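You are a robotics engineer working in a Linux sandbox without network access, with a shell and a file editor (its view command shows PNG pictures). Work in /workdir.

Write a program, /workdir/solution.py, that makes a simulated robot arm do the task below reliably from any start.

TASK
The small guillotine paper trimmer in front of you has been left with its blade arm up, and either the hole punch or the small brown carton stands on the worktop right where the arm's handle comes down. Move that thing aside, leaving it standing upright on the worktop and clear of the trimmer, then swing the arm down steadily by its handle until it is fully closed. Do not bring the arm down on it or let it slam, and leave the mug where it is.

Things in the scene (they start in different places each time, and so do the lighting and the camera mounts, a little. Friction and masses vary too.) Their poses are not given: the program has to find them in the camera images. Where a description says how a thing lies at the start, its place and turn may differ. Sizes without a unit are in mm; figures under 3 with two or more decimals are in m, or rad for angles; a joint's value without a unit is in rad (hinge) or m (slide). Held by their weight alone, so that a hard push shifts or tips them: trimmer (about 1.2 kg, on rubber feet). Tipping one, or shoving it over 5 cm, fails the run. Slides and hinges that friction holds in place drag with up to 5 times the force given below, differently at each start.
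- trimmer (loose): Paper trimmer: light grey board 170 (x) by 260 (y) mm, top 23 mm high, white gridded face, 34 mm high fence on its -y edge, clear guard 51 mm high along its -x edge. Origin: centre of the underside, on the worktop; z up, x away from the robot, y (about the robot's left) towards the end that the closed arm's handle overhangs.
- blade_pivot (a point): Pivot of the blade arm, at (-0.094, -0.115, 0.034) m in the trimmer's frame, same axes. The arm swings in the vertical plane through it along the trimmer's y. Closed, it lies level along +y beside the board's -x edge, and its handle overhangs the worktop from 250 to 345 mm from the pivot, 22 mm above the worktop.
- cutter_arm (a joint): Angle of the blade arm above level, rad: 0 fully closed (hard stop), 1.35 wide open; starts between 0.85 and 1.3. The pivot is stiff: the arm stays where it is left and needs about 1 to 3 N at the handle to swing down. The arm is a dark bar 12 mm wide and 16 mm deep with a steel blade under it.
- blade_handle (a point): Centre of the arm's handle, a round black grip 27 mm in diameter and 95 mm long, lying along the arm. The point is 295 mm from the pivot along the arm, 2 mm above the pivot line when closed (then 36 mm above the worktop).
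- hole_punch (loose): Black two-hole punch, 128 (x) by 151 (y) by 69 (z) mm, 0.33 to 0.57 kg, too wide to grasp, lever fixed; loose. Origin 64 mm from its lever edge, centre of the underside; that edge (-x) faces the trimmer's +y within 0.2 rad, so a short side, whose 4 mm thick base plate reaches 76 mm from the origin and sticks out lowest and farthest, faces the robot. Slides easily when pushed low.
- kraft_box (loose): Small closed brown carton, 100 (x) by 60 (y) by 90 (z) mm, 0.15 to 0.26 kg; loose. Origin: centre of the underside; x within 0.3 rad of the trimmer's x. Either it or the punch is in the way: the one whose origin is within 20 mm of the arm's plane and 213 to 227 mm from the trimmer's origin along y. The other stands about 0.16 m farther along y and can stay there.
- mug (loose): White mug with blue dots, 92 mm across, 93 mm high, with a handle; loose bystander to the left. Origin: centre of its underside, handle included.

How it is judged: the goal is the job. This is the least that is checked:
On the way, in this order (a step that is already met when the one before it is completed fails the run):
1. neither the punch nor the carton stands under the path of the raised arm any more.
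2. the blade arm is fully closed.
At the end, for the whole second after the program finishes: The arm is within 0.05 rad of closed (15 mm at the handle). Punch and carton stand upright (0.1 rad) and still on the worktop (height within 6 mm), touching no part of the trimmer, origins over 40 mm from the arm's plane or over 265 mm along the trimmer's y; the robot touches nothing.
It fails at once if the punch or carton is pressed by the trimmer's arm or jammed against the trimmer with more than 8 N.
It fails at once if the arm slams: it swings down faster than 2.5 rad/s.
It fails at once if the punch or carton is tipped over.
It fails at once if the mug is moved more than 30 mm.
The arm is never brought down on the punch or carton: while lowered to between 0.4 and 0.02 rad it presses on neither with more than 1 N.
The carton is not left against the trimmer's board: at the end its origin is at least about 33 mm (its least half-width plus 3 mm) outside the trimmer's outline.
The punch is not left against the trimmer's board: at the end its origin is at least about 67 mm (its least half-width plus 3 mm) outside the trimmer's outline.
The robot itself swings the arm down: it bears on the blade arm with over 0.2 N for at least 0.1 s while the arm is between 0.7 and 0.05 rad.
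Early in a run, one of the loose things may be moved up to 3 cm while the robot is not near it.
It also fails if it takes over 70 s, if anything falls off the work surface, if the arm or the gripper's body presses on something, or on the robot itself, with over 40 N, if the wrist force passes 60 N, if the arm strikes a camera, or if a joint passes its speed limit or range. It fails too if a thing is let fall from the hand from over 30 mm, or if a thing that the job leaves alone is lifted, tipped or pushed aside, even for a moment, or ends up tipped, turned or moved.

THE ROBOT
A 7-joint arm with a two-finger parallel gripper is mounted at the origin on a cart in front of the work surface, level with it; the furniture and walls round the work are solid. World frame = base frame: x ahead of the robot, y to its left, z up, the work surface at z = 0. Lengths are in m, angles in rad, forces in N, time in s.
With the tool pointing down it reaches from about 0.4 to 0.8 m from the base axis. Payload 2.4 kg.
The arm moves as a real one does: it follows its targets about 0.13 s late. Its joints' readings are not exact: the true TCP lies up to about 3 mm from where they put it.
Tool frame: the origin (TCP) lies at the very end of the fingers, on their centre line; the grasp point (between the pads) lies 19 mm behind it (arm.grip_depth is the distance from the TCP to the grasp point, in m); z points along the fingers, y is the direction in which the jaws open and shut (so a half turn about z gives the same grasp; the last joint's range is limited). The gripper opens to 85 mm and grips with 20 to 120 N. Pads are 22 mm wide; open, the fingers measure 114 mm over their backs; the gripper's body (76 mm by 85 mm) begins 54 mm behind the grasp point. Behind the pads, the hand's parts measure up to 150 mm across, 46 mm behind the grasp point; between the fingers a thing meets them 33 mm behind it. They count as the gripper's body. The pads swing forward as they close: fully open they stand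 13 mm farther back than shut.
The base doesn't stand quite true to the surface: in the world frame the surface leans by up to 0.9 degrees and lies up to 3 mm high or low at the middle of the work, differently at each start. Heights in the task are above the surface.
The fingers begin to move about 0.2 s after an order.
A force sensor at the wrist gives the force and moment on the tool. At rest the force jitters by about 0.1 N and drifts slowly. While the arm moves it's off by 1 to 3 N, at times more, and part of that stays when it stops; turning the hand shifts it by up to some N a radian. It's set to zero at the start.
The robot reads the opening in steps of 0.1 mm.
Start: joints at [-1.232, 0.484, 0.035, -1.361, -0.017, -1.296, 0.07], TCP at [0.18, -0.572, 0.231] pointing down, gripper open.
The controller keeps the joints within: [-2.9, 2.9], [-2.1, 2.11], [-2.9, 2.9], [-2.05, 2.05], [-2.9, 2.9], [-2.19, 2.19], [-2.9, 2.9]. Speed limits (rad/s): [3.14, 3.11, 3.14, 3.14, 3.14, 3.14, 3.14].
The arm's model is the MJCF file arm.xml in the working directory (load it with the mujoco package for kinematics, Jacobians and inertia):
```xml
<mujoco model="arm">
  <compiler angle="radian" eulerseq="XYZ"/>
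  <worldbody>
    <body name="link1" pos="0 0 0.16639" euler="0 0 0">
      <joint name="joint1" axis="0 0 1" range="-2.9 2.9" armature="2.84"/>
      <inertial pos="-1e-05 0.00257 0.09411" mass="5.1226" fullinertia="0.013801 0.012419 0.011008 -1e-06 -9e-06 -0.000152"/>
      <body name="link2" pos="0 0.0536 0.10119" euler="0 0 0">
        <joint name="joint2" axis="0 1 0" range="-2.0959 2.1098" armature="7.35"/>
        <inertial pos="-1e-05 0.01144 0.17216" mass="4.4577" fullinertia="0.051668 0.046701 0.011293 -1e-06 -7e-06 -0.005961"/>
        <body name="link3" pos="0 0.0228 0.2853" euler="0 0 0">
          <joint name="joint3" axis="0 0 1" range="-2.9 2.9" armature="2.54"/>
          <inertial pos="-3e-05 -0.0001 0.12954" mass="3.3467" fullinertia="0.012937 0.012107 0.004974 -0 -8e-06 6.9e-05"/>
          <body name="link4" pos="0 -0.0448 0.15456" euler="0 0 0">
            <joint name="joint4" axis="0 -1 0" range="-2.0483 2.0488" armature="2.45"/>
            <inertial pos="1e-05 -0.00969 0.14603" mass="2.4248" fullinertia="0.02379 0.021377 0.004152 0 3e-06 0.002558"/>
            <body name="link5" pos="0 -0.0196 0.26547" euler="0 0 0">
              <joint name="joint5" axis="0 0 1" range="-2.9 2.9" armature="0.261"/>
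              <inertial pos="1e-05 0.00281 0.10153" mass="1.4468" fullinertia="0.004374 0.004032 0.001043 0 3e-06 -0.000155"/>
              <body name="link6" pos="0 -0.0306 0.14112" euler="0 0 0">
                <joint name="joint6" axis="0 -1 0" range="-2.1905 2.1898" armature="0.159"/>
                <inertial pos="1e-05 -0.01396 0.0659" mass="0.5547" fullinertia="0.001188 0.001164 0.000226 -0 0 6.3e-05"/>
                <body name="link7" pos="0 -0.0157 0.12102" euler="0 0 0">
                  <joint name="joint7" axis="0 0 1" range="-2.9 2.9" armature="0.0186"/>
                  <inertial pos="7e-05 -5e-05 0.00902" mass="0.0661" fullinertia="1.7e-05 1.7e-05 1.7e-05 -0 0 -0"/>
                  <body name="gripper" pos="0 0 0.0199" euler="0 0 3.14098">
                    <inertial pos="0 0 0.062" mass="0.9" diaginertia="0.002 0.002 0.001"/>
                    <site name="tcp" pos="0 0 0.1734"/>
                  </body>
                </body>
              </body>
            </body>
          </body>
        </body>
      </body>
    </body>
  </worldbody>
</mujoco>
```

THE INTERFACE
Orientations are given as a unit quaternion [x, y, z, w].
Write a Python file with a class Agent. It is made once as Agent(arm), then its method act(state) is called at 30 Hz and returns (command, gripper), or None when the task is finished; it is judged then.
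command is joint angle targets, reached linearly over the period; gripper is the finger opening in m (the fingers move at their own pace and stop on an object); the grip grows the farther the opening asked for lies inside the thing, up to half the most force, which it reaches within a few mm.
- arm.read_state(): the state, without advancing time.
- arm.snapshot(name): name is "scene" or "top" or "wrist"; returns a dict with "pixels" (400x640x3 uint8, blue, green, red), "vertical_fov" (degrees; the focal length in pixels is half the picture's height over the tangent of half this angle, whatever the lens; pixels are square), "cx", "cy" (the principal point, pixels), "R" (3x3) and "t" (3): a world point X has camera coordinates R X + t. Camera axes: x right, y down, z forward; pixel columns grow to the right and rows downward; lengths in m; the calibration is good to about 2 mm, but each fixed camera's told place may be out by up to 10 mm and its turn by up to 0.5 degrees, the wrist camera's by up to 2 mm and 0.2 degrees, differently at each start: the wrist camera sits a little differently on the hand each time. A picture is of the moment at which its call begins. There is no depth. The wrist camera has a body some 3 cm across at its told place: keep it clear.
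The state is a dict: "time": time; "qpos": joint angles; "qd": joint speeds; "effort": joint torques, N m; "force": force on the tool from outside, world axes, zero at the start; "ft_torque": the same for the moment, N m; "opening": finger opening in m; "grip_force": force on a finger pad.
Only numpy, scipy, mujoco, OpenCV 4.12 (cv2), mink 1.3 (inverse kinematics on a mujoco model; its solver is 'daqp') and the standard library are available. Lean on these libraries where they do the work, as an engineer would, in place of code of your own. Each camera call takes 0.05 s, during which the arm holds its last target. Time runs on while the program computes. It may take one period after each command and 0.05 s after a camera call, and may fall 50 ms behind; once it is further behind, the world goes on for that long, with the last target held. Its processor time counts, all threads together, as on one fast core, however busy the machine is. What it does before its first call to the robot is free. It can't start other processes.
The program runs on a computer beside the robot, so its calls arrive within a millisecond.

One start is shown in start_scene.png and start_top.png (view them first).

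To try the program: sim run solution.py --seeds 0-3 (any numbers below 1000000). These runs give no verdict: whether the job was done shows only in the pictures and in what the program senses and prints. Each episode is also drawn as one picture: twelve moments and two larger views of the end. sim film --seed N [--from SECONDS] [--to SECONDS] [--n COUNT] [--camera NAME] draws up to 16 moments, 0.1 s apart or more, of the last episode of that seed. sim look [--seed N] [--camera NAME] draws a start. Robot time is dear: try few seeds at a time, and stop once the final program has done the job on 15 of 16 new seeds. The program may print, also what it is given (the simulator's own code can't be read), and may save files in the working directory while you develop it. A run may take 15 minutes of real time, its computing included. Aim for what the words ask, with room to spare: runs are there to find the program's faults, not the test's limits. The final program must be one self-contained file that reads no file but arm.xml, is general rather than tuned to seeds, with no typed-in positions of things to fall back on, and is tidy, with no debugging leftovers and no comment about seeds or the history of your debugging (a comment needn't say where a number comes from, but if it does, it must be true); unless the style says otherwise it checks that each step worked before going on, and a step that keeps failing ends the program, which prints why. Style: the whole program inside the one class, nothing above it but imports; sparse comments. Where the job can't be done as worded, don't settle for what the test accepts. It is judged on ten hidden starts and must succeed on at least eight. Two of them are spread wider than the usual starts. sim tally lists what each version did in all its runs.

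View /workdir/start_scene.png

View /workdir/start_top.png

```bash
cd /workdir; ls -la; sim --help; sim run --help; sim look --help; sim film --help; nproc; python -V
```

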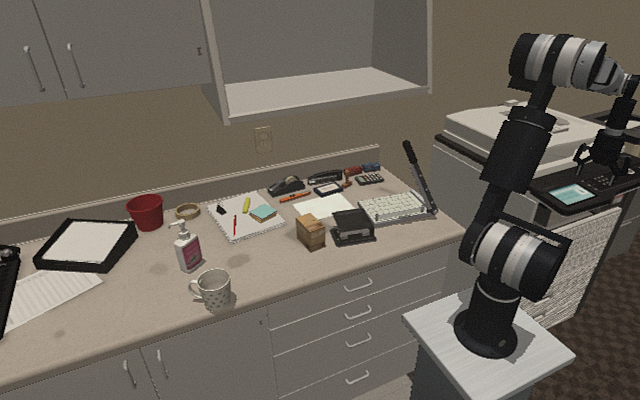

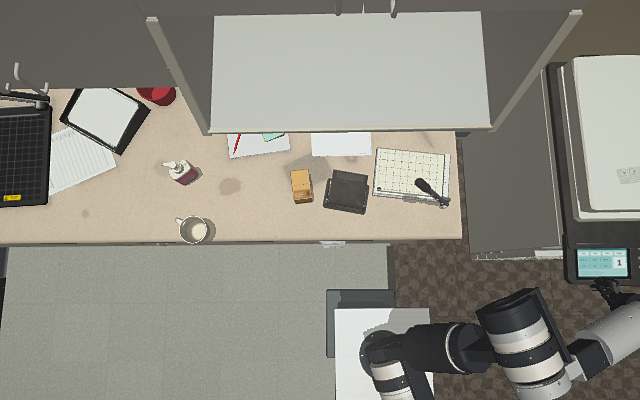

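```text
total 836
drwxr-xr-x  3 agent agent   4096 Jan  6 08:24 .
drwxr-xr-x 23 root  root    4096 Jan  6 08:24 ..
-rw-r--r--  1 agent agent   2407 Jan  1  1970 arm.xml
drwxr-xr-x  2 agent agent   4096 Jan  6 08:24 pics
-rw-r--r--  1 agent agent 464793 Jan  1  1970 start_scene.png
-rw-r--r--  1 agent agent 370038 Jan  1  1970 start_top.png
usage: sim [-h] {run,look,film,tally} ...

positional arguments:
  {run,look,film,tally}

options:
  -h, --help            show this help message and exit
usage: sim run [-h] [--seeds SEEDS] [--film] program

positional arguments:
  program

options:
  -h, --help     show this help message and exit
  --seeds SEEDS
  --film
usage: sim look [-h] [--seed SEED] [--camera CAMERA]

options:
  -h, --help       show this help message and exit
  --seed SEED
  --camera CAMERA
usage: sim film [-h] [--seed SEED] [--from START] [--to STOP] [--n N]
                [--camera CAMERA]

options:
  -h, --help       show this help message and exit
  --seed SEED
  --from START
  --to STOP
  --n N
  --camera CAMERA
4
Python 3.13.15
```

```bash
cd /workdir; for s in 0 1 2 3; do sim look --seed $s --camera top; done; sim look --seed 1 --camera wrist; sim look --seed 1; ls pics; sim tally
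```

```text
picture: /workdir/pics/look_1.png
picture: /workdir/pics/look_2.png
picture: /workdir/pics/look_3.png
picture: /workdir/pics/look_4.png
picture: /workdir/pics/look_5.png
picture: /workdir/pics/look_6.png
look_1.png
look_2.png
look_3.png
look_4.png
look_5.png
look_6.png
no runs yet
```

```bash
cd /workdir; python -c "
import cv2,numpy as np
im=[cv2.imread(f'pics/look_{i}.png') for i in range(1,7)]
print([i.shape for i in im])
cv2.imwrite('m.png',np.vstack([np.hstack(im[i:i+2]) for i in (0,2,4)]))"
```

View /workdir/m.png

```text
[(400, 640, 3), (400, 640, 3), (400, 640, 3), (400, 640, 3), (400, 640, 3), (400, 640, 3)]
```

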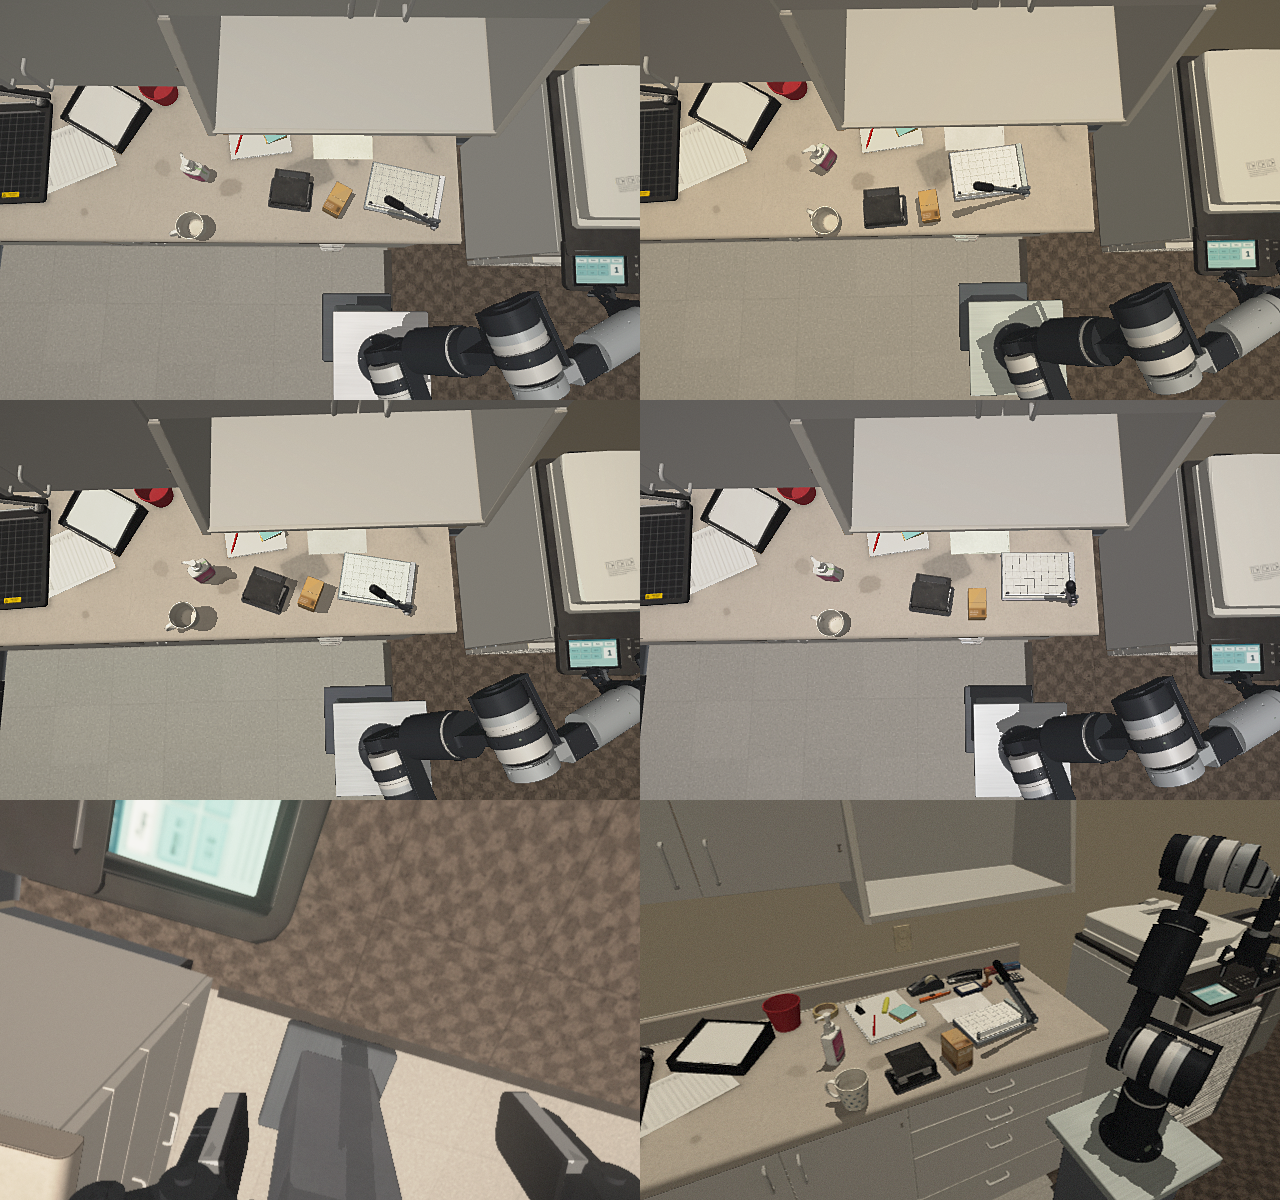

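```bash
cd /workdir; mkdir -p d; cat > grab.py <<'E'
import pickle,time,numpy as np
class Agent:
    def __init__(s,arm): s.arm=arm
    def act(s,st):
        d={n:s.arm.snapshot(n) for n in('scene','top','wrist')}; d['st']=st
        pickle.dump(d,open(f'/workdir/d/g_{time.time():.2f}.pkl','wb'))
        for n in('scene','top','wrist'):
            c=d[n];R=np.array(c['R']);print(n,c['vertical_fov'],c['cx'],c['cy'],(-R.T@c['t']).round(3),R.round(3).tolist(),list(c))
        print(st, [a for a in dir(s.arm) if a[0]!='_'], s.arm.grip_depth)
E
sim run grab.py --seeds 0-1; ls d pics
```

```text
seed 0: ran (1.45 s)
  peaks (forces smoothed over 0.04 s; joint_speed as a share of its limit): {'wrist_N': 0.02, 'joint_speed': 0.0}
  printed:
    scene 55.047138251953214 324.993737563145 196.27272051362735 [-0.433  0.647  0.842] [[-0.462, -0.886, -0.034], [-0.458, 0.271, -0.847], [0.76, -0.376, -0.531]] ['pixels', 'vertical_fov', 'cx', 'cy', 'R', 't']
    top 50.03616870570874 314.5640678962886 189.60444087620857 [0.291 0.214 1.497] [[-0.0, -1.0, -0.006], [-0.983, 0.001, -0.183], [0.183, 0.006, -0.983]] ['pixels', 'vertical_fov', 'cx', 'cy', 'R', 't']
    wrist 49.26111419994986 314.68789918818817 203.9777815669214 [ 0.226 -0.646  0.374] [[-0.954, -0.299, -0.0], [-0.283, 0.903, 0.324], [-0.097, 0.309, -0.946]] ['pixels', 'vertical_fov', 'cx', 'cy', 'R', 't']
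    {'time': 0.0, 'qpos': array([-1.23231381,  0.48450669,  0.03541136, -1.36185759, -0.01701056,
           -1.29656257,  0.07014239]), 'qd': array([-8.12408341e-04, -3.78592550e-04, -9.44487521e-04,  1.21916164e-04,
            9.17290998e-05,  1.18872111e-03,  1.49366435e-04]), 'effort': array([-1.33238621e-01, -3.90712708e+01, -1.53148862e+00,  1.42726015e+01,
           -6.18128492e-01,  8.14342828e-03,  5.67121813e-03]), 'force': array([0., 0., 0.]), 'ft_torque': array([-0.00391397, -0.0025317 , -0.00588723]), 'grip_force': 0.0, 'opening': 0.085386} ['MotionError', 'grip_depth', 'read_state', 'snapshot'] 0.0187
seed 1: ran (1.45 s)
  peaks (forces smoothed over 0.04 s; joint_speed as a share of its limit): {'wrist_N': 0.02, 'joint_speed': 0.0}
  printed:
    scene 55.047138251953214 324.993737563145 196.27272051362735 [-0.405  0.674  0.846] [[-0.428, -0.904, -0.001], [-0.48, 0.228, -0.847], [0.765, -0.362, -0.532]] ['pixels', 'vertical_fov', 'cx', 'cy', 'R', 't']
    top 50.03616870570874 314.5640678962886 189.60444087620857 [0.304 0.218 1.489] [[-0.019, -1.0, 0.002], [-0.989, 0.018, -0.148], [0.147, -0.005, -0.989]] ['pixels', 'vertical_fov', 'cx', 'cy', 'R', 't']
    wrist 49.26111419994986 314.68789918818817 203.9777815669214 [ 0.226 -0.647  0.374] [[-0.954, -0.299, -0.0], [-0.283, 0.903, 0.324], [-0.097, 0.309, -0.946]] ['pixels', 'vertical_fov', 'cx', 'cy', 'R', 't']
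    {'time': 0.0, 'qpos': array([-1.23232322,  0.4855355 ,  0.03536402, -1.36107194, -0.01700749,
           -1.29648362,  0.07008835]), 'qd': array([-9.23891053e-04, -5.04317565e-05,  9.86973567e-04,  8.00415655e-04,
            7.42133461e-04,  1.39692614e-03,  4.40407913e-04]), 'effort': array([ 4.06589890e-01, -3.51076828e+01, -1.32062314e+00,  1.66325833e+01,
           -5.81443868e-01, -7.18773837e-04,  5.54428679e-03]), 'force': array([0., 0., 0.]), 'ft_torque': array([ 0.00580958, -0.01329205,  0.00393259]), 'grip_force': 0.0, 'opening': 0.085386} ['MotionError', 'grip_depth', 'read_state', 'snapshot'] 0.0187
2 run
d:
g_1799223917.60.pkl
g_1799223917.82.pkl

pics:
look_1.png
look_2.png
look_3.png
look_4.png
look_5.png
look_6.png
```

```bash
cd /workdir; cat > tl.py <<'E'
import pickle,glob,numpy as np,cv2,mujoco
np.set_printoptions(precision=4,suppress=True,linewidth=150)
def F(c): return 200/np.tan(np.radians(c['vertical_fov'])/2)
def proj(c,X):
    P=np.asarray(X)@np.asarray(c['R']).T+c['t']; return P[...,:2]/P[...,2:]*F(c)+[c['cx'],c['cy']]
def ray(c,u,v):
    R=np.asarray(c['R']); return -R.T@c['t'], R.T@np.array([(u-c['cx'])/F(c),(v-c['cy'])/F(c),1])
def hit(c,u,v,z=0):
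    o,d=ray(c,u,v); return o+d*(z-o[2])/d[2]
def tri(*a):
    A=0;b=0
    for c,u,v in a:
        o,d=ray(c,u,v);d/=np.linalg.norm(d);M=np.eye(3)-np.outer(d,d);A=A+M;b=b+M@o
    return np.linalg.solve(A,b)
def ortho(c,z=0,x=(.3,1.05),y=(-.4,.9),r=.001):
    X,Y=np.meshgrid(np.arange(x[1],x[0],-r),np.arange(y[1],y[0],-r),indexing='ij')
    p=proj(c,np.stack([X,Y,X*0+z],-1)).astype('f4')
    im=cv2.remap(c['pixels'],p[...,0],p[...,1],cv2.INTER_CUBIC)
    for a in np.arange(-1,1.2,.1):
        i=int(round((x[1]-a)/r)); j=int(round((y[1]-a)/r))
        cv2.line(im,(0,i),(12,i),(0,0,255));cv2.putText(im,'%.1f'%a,(14,i),0,.4,(0,0,255))
        cv2.line(im,(j,0),(j,12),(0,0,255));cv2.putText(im,'%.1f'%a,(j,24),0,.4,(0,0,255))
    return im
E
python -c "
from tl import *
d=pickle.load(open(sorted(glob.glob('d/g_*'))[0],'rb'))
cv2.imwrite('m.png',np.vstack([ortho(d['top']),ortho(d['scene'])]))
cv2.imwrite('m2.png',np.vstack([cv2.resize(d[n]['pixels'],None,fx=2,fy=2,interpolation=cv2.INTER_CUBIC) for n in('scene','top')]))
m=mujoco.MjModel.from_xml_path('arm.xml');D=mujoco.MjData(m);D.qpos[:]=d['st']['qpos'];mujoco.mj_forward(m,D)
Rt=D.site_xmat[0].reshape(3,3);p=D.site_xpos[0];c=d['wrist'];R=np.array(c['R'])
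print(p,Rt,Rt.T@(-R.T@c['t']-p),R@Rt,D.xpos,sep='\n')
"
```

View /workdir/m.png

View /workdir/m2.png

```text
[ 0.1801 -0.5722  0.2306]
[[ 0.3002 -0.9539 -0.0003]
 [-0.9539 -0.3002  0.0012]
 [-0.0012 -0.0001 -1.    ]]
[ 0.0845 -0.0214 -0.143 ]
[[-0.001   1.      0.0001]
 [-0.9464 -0.0009 -0.323 ]
 [-0.323  -0.0004  0.9464]]
[[ 0.      0.      0.    ]
 [ 0.      0.      0.1664]
 [ 0.0506  0.0178  0.2676]
 [ 0.1163 -0.1002  0.5199]
 [ 0.0985 -0.1844  0.6559]
 [ 0.1736 -0.4293  0.5833]
 [ 0.1948 -0.5669  0.5449]
 [ 0.1802 -0.5725  0.4239]
 [ 0.1801 -0.5724  0.404 ]]
```

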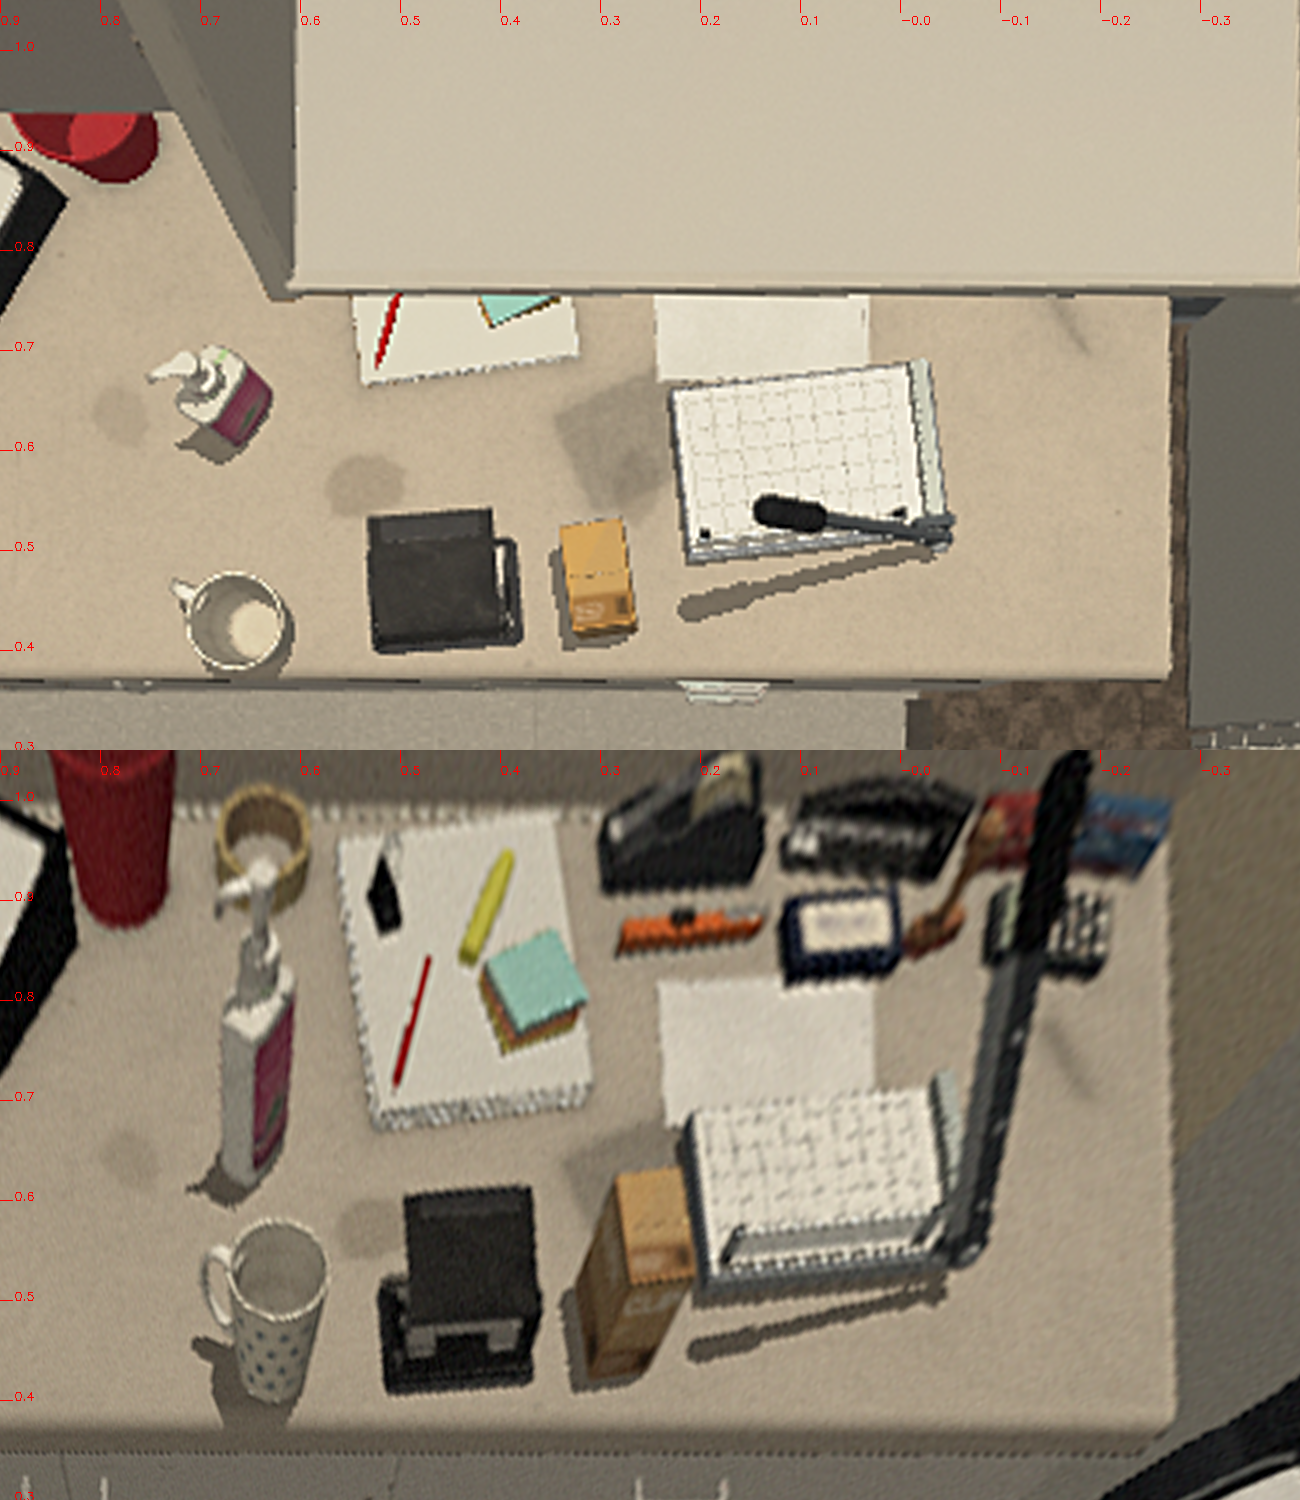

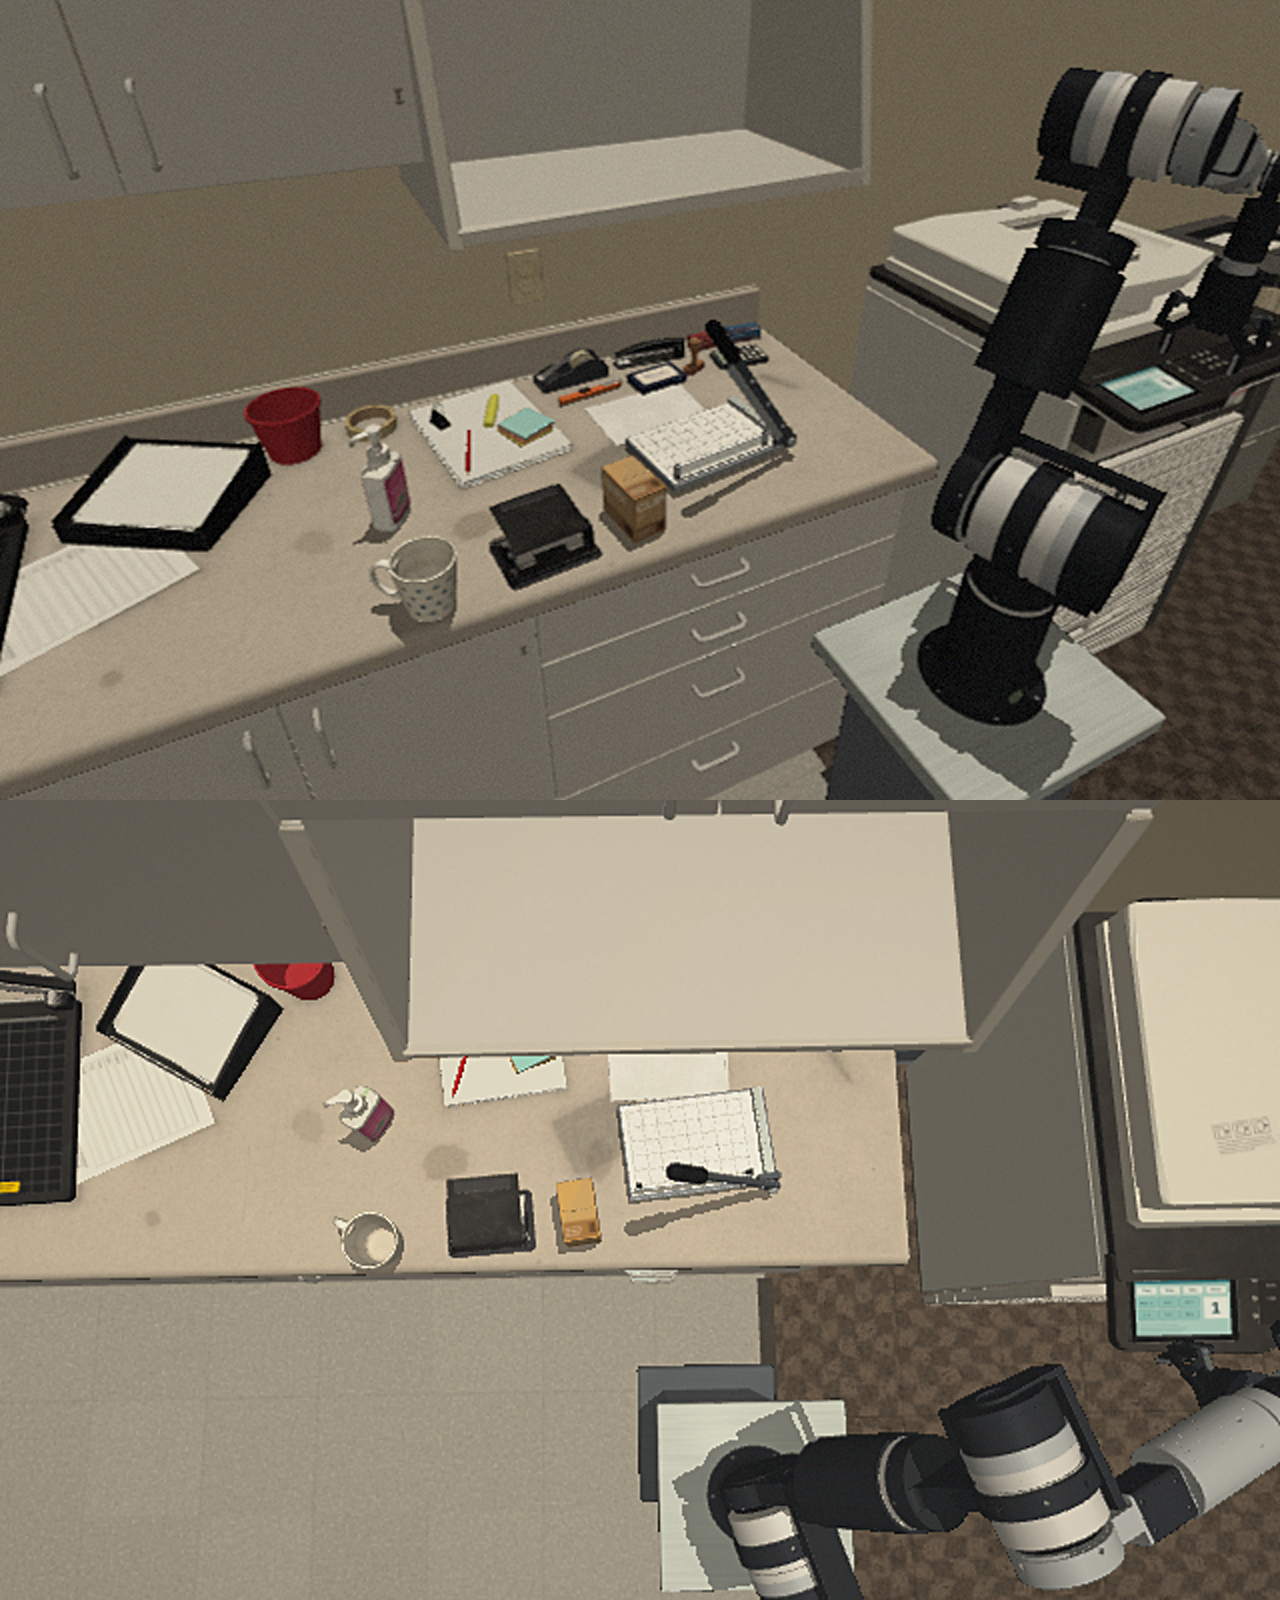

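```bash
cd /workdir; python -c "
from tl import *
d=pickle.load(open(sorted(glob.glob('d/g_*'))[0],'rb'));s=d['scene'];t=d['top']
def T(n,a,b): print(n,tri((s,a[0]/2,a[1]/2),(t,b[0]/2,(b[1]-800)/2)))
T('cab left low',(455,247),(400,1058));T('cab right low',(868,184),(975,1050))
T('shelf back left',(452,163),(413,818));T('shelf back right',(745,130),(948,812))
T('handle tip',(712,322),(668,1172));T('worktop corner',(937,465),(908,1262))
T('copier lid',(890,230),(1130,905));T('panel',(1125,425),(1112,1345));T('screen',(1100,380),(1133,1282))
T('soap',(352,440),(326,1102))
"

```

```text
cab left low [0.6149 0.4918 0.4555]
cab right low [ 0.6162 -0.2245  0.4475]
shelf back left [0.8954 0.447  0.5033]
shelf back right [ 0.932  -0.1886  0.4744]
handle tip [0.4846 0.1554 0.3261]
worktop corner [ 0.3733 -0.2703 -0.0053]
copier lid [ 0.9249 -0.5895  0.2054]
panel [ 0.2347 -0.5552  0.0854]
screen [ 0.3293 -0.5868  0.1165]
soap [0.6297 0.6805 0.1781]
```

```bash
cd /workdir; cat > views.py <<'E'
import pickle,time,numpy as np,mujoco,mink
from scipy.spatial.transform import Rotation as Rot
class Agent:
    def __init__(s,arm):
        s.arm=arm
        s.m=mujoco.MjModel.from_xml_path('arm.xml'); s.c=mink.Configuration(s.m)
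        s.ft=mink.FrameTask('tcp','site',1.0,0.3,lm_damping=1e-3); s.pt=mink.PostureTask(s.m,[0,0,2e-2,0,1e-3,0,0]); s.pt.set_target(np.zeros(7))
        s.lim=[mink.ConfigurationLimit(s.m,min_distance_from_limits=.04)]
        s.g=s.run()
    def fk(s,q):
        s.c.update(q);T=s.c.get_transform_frame_to_world('tcp','site');return T.translation(),T.rotation().as_matrix()
    def ik(s,p,R,q,n=60):
        s.c.update(q); s.ft.set_target(mink.SE3.from_rotation_and_translation(mink.SO3.from_matrix(R),p))
        for _ in range(n):
            v=mink.solve_ik(s.c,[s.ft,s.pt],1,'daqp',1e-5,limits=s.lim); s.c.integrate_inplace(v/max(1,abs(v).max()/.2),1)
        return s.c.q.copy()
    def go(s,q,T):
        q0=s.q.copy();n=int(T*30)
        for i in range(1,n+1):
            u=i/n;s.q=q0+(q-q0)*u**3*(10-15*u+6*u*u);yield
    def viewq(s,eye,at):
        z=np.subtract(at,eye);z/=np.linalg.norm(z);x=np.cross(z,[1,0,0]);x/=np.linalg.norm(x)
        R=np.c_[x,np.cross(z,x),z]@s.Rct;p=eye-R@s.pc
        q=s.ik(p,R,np.array([.3,0,0,-1.7,0,-1.2,0]));return q
    def run(s):
        s.q=s.st['qpos'].copy();out={n:s.arm.snapshot(n) for n in('scene','top','wrist')}
        p,R=s.fk(s.q);c=out['wrist'];s.Rct=c['R']@R;s.pc=R.T@(-c['R'].T@c['t']-p)
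        out['w']=[]
        V=[((.42,.0,.61),(.54,.12,.05)),((.42,.25,.61),(.54,.22,.05)),((.42,.44,.52),(.54,.24,.05)),((.40,.40,.36),(.52,.30,.03))]
        qs=[s.viewq(np.array(e),a) for e,a in V]
        q=qs[0].copy();q[0]=s.q[0]
        yield from s.go(q,1.5)
        for i,q in enumerate(qs):
            yield from s.go(q,2 if i==0 else 1.2)
            for _ in range(12): yield
            c=s.arm.snapshot('wrist');c['q']=s.st['qpos'];out['w'].append(c)
            print(q.round(2),s.fk(q)[0].round(3),(s.st['qpos']-q).round(4),s.st['force'].round(1))
        out['top2']=s.arm.snapshot('top')
        pickle.dump(out,open(f'/workdir/d/v_{time.time():.2f}.pkl','wb'))
    def act(s,st):
        s.st=st
        try: next(s.g)
        except StopIteration: return None
        return s.q,.085
E
sim run views.py --seeds 4; ls pics d
```

```text
seed 4: ran (10.4 s)
  peaks (forces smoothed over 0.04 s; joint_speed as a share of its limit): {'wrist_N': 0.99, 'joint_speed': 0.42}
  printed:
    [-0.04 -0.34 -0.   -1.82  0.22 -1.13 -0.02] [0.42  0.014 0.443] [-0.001   0.0004 -0.0001 -0.      0.0002  0.0001  0.    ] [ 0.9 -0.4 -0.4]
    [ 0.82 -0.13  0.   -1.73 -0.45 -1.23  0.89] [0.421 0.22  0.445] [-0.0007 -0.0008 -0.0006 -0.0004  0.0003  0.0002 -0.0001] [ 0.9 -0.2  0.3]
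    [ 1.11  0.29 -0.   -1.52 -0.68 -1.44  1.12] [0.424 0.355 0.376] [-0.0006 -0.0008  0.0001 -0.0001  0.     -0.     -0.    ] [ 1.  -0.1  0.4]
    [ 1.09  0.31 -0.   -1.98 -0.9  -0.98  1.57] [0.422 0.332 0.209] [ 0.0002 -0.0002  0.0004  0.0006  0.     -0.0001  0.    ] [ 0.9 -0.4  0.2]
seed 4 drawn, picture: /workdir/pics/film_3_4.png
1 run
d:
g_1799223917.60.pkl
g_1799223917.82.pkl
v_1799224041.45.pkl

pics:
film_3_4.png
look_1.png
look_2.png
look_3.png
look_4.png
look_5.png
look_6.png
```

```bash
cd /workdir; python -c "
from tl import *
d=pickle.load(open(sorted(glob.glob('d/v_*'))[0],'rb'));w=[cv2.resize(c['pixels'],None,fx=1.5,fy=1.5,interpolation=cv2.INTER_CUBIC) for c in d['w']]
cv2.imwrite('m.png',np.vstack([np.hstack(w[:2]),np.hstack(w[2:])]))"
```

View /workdir/m.png

View /workdir/pics/film_3_4.png

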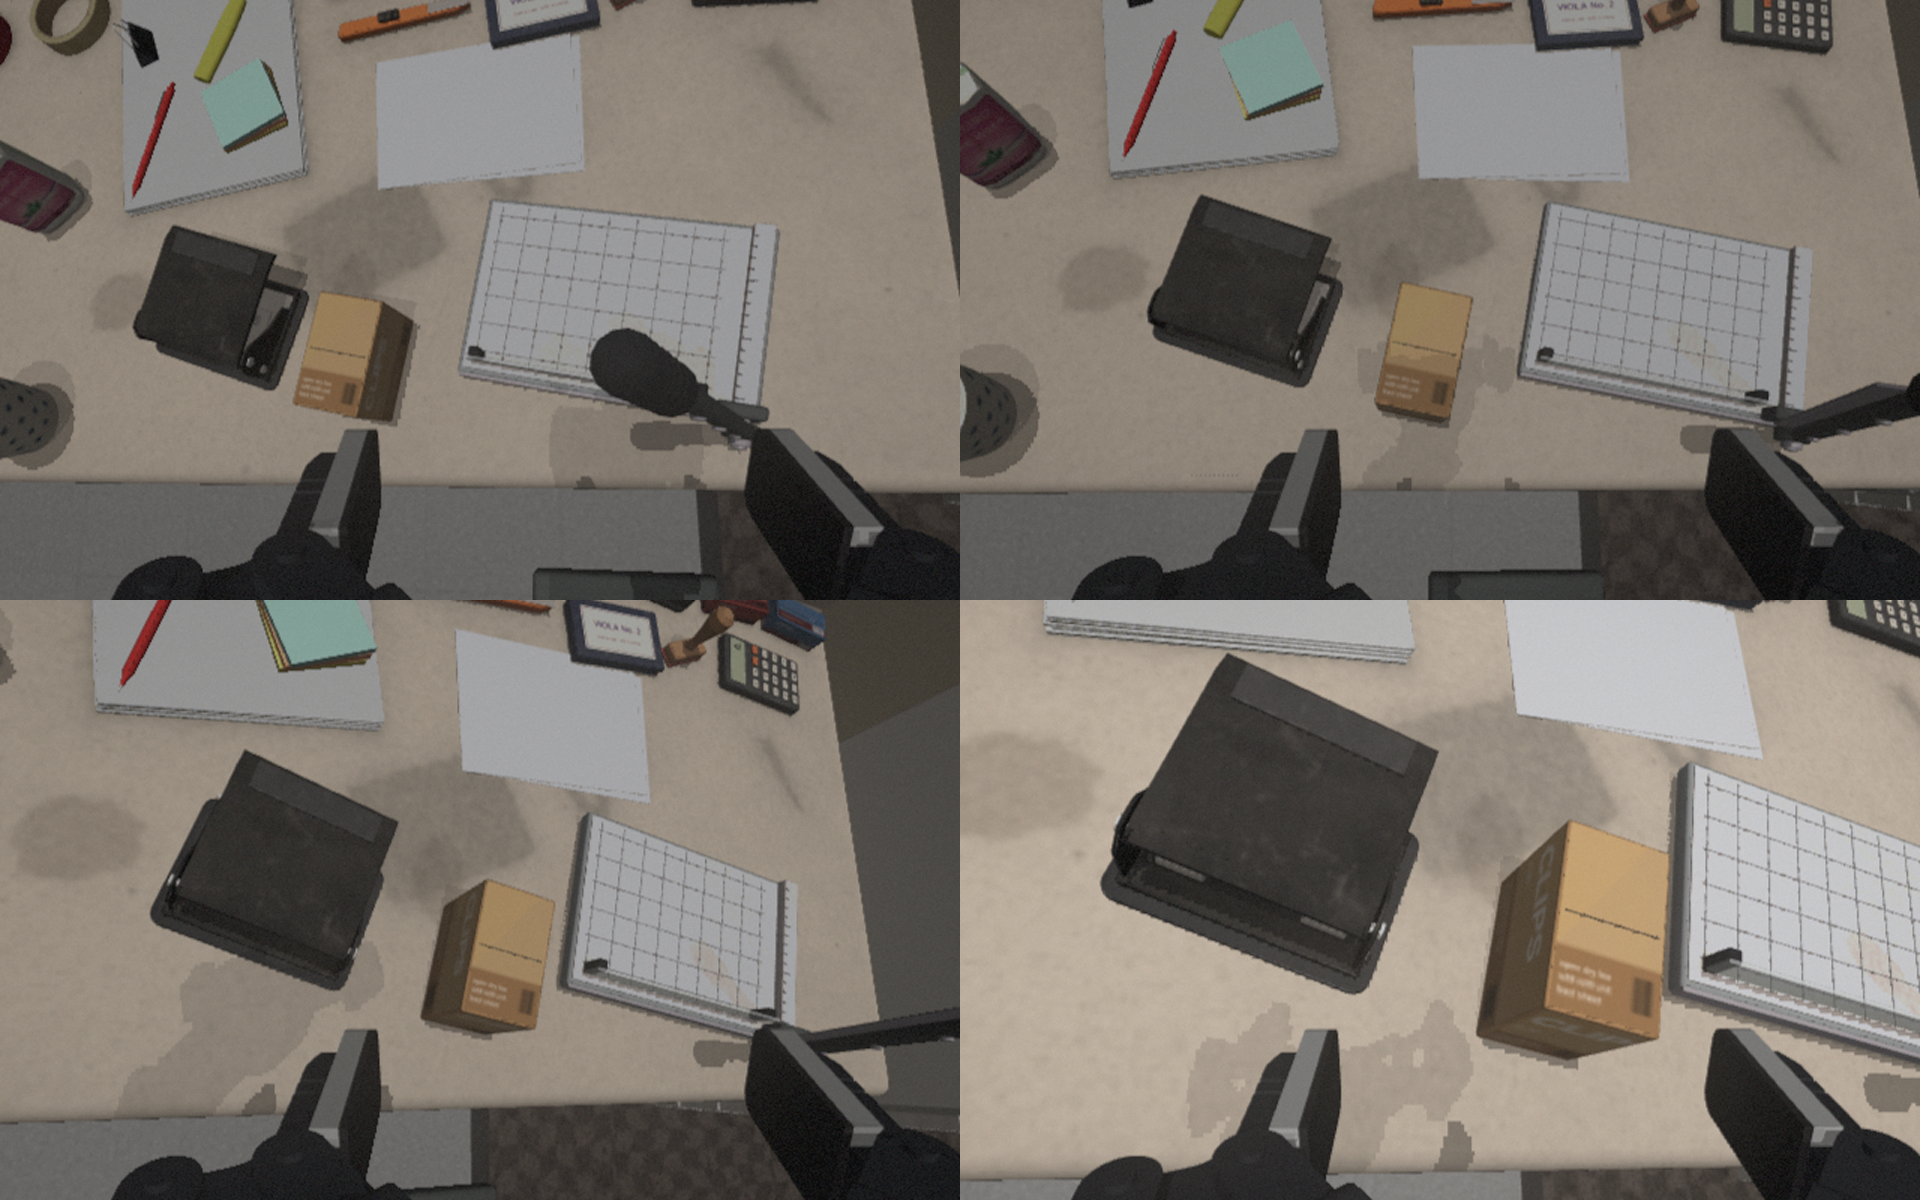

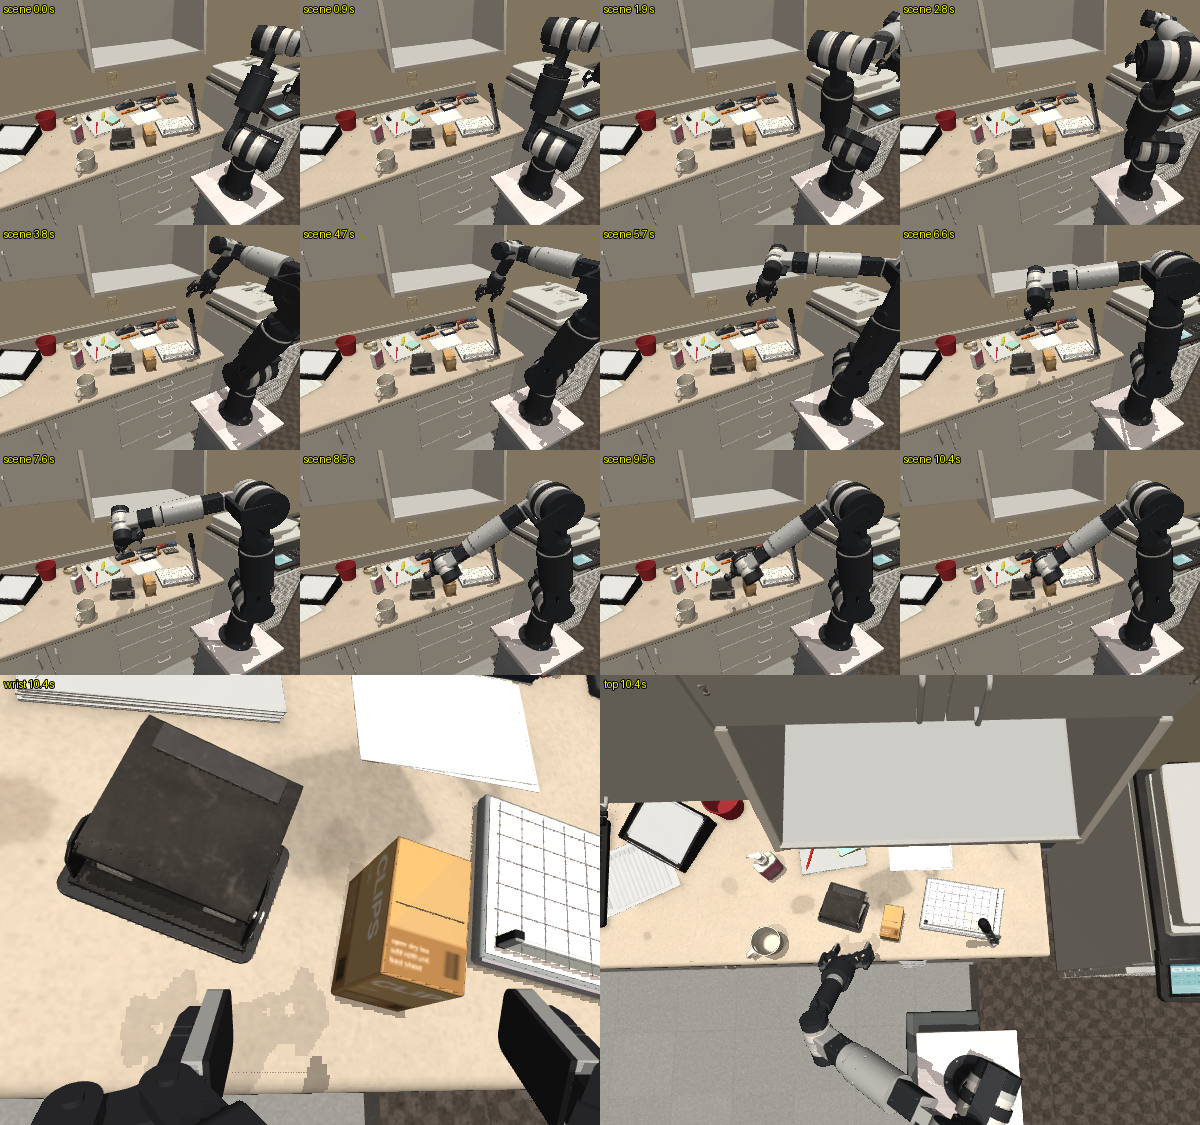

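```bash
cd /workdir; for s in 5 6 7 8 9 10 11 12 13 14 15 16 17 18 19 20 21 22 23 24; do sim look --seed $s --camera top; done | awk '{print $2}' > l.txt; python -c "
import cv2,numpy as np
im=[cv2.resize(cv2.imread(f.strip())[115:255,150:470],None,fx=1.5,fy=1.5,interpolation=cv2.INTER_CUBIC) for f in open('l.txt')]
for i,a in enumerate(im): cv2.putText(a,str(i+5),(5,20),0,.7,(0,0,255),2)
cv2.imwrite('m.png',np.vstack([np.hstack(im[i:i+4]) for i in range(0,20,4)]))"
```

View /workdir/m.png

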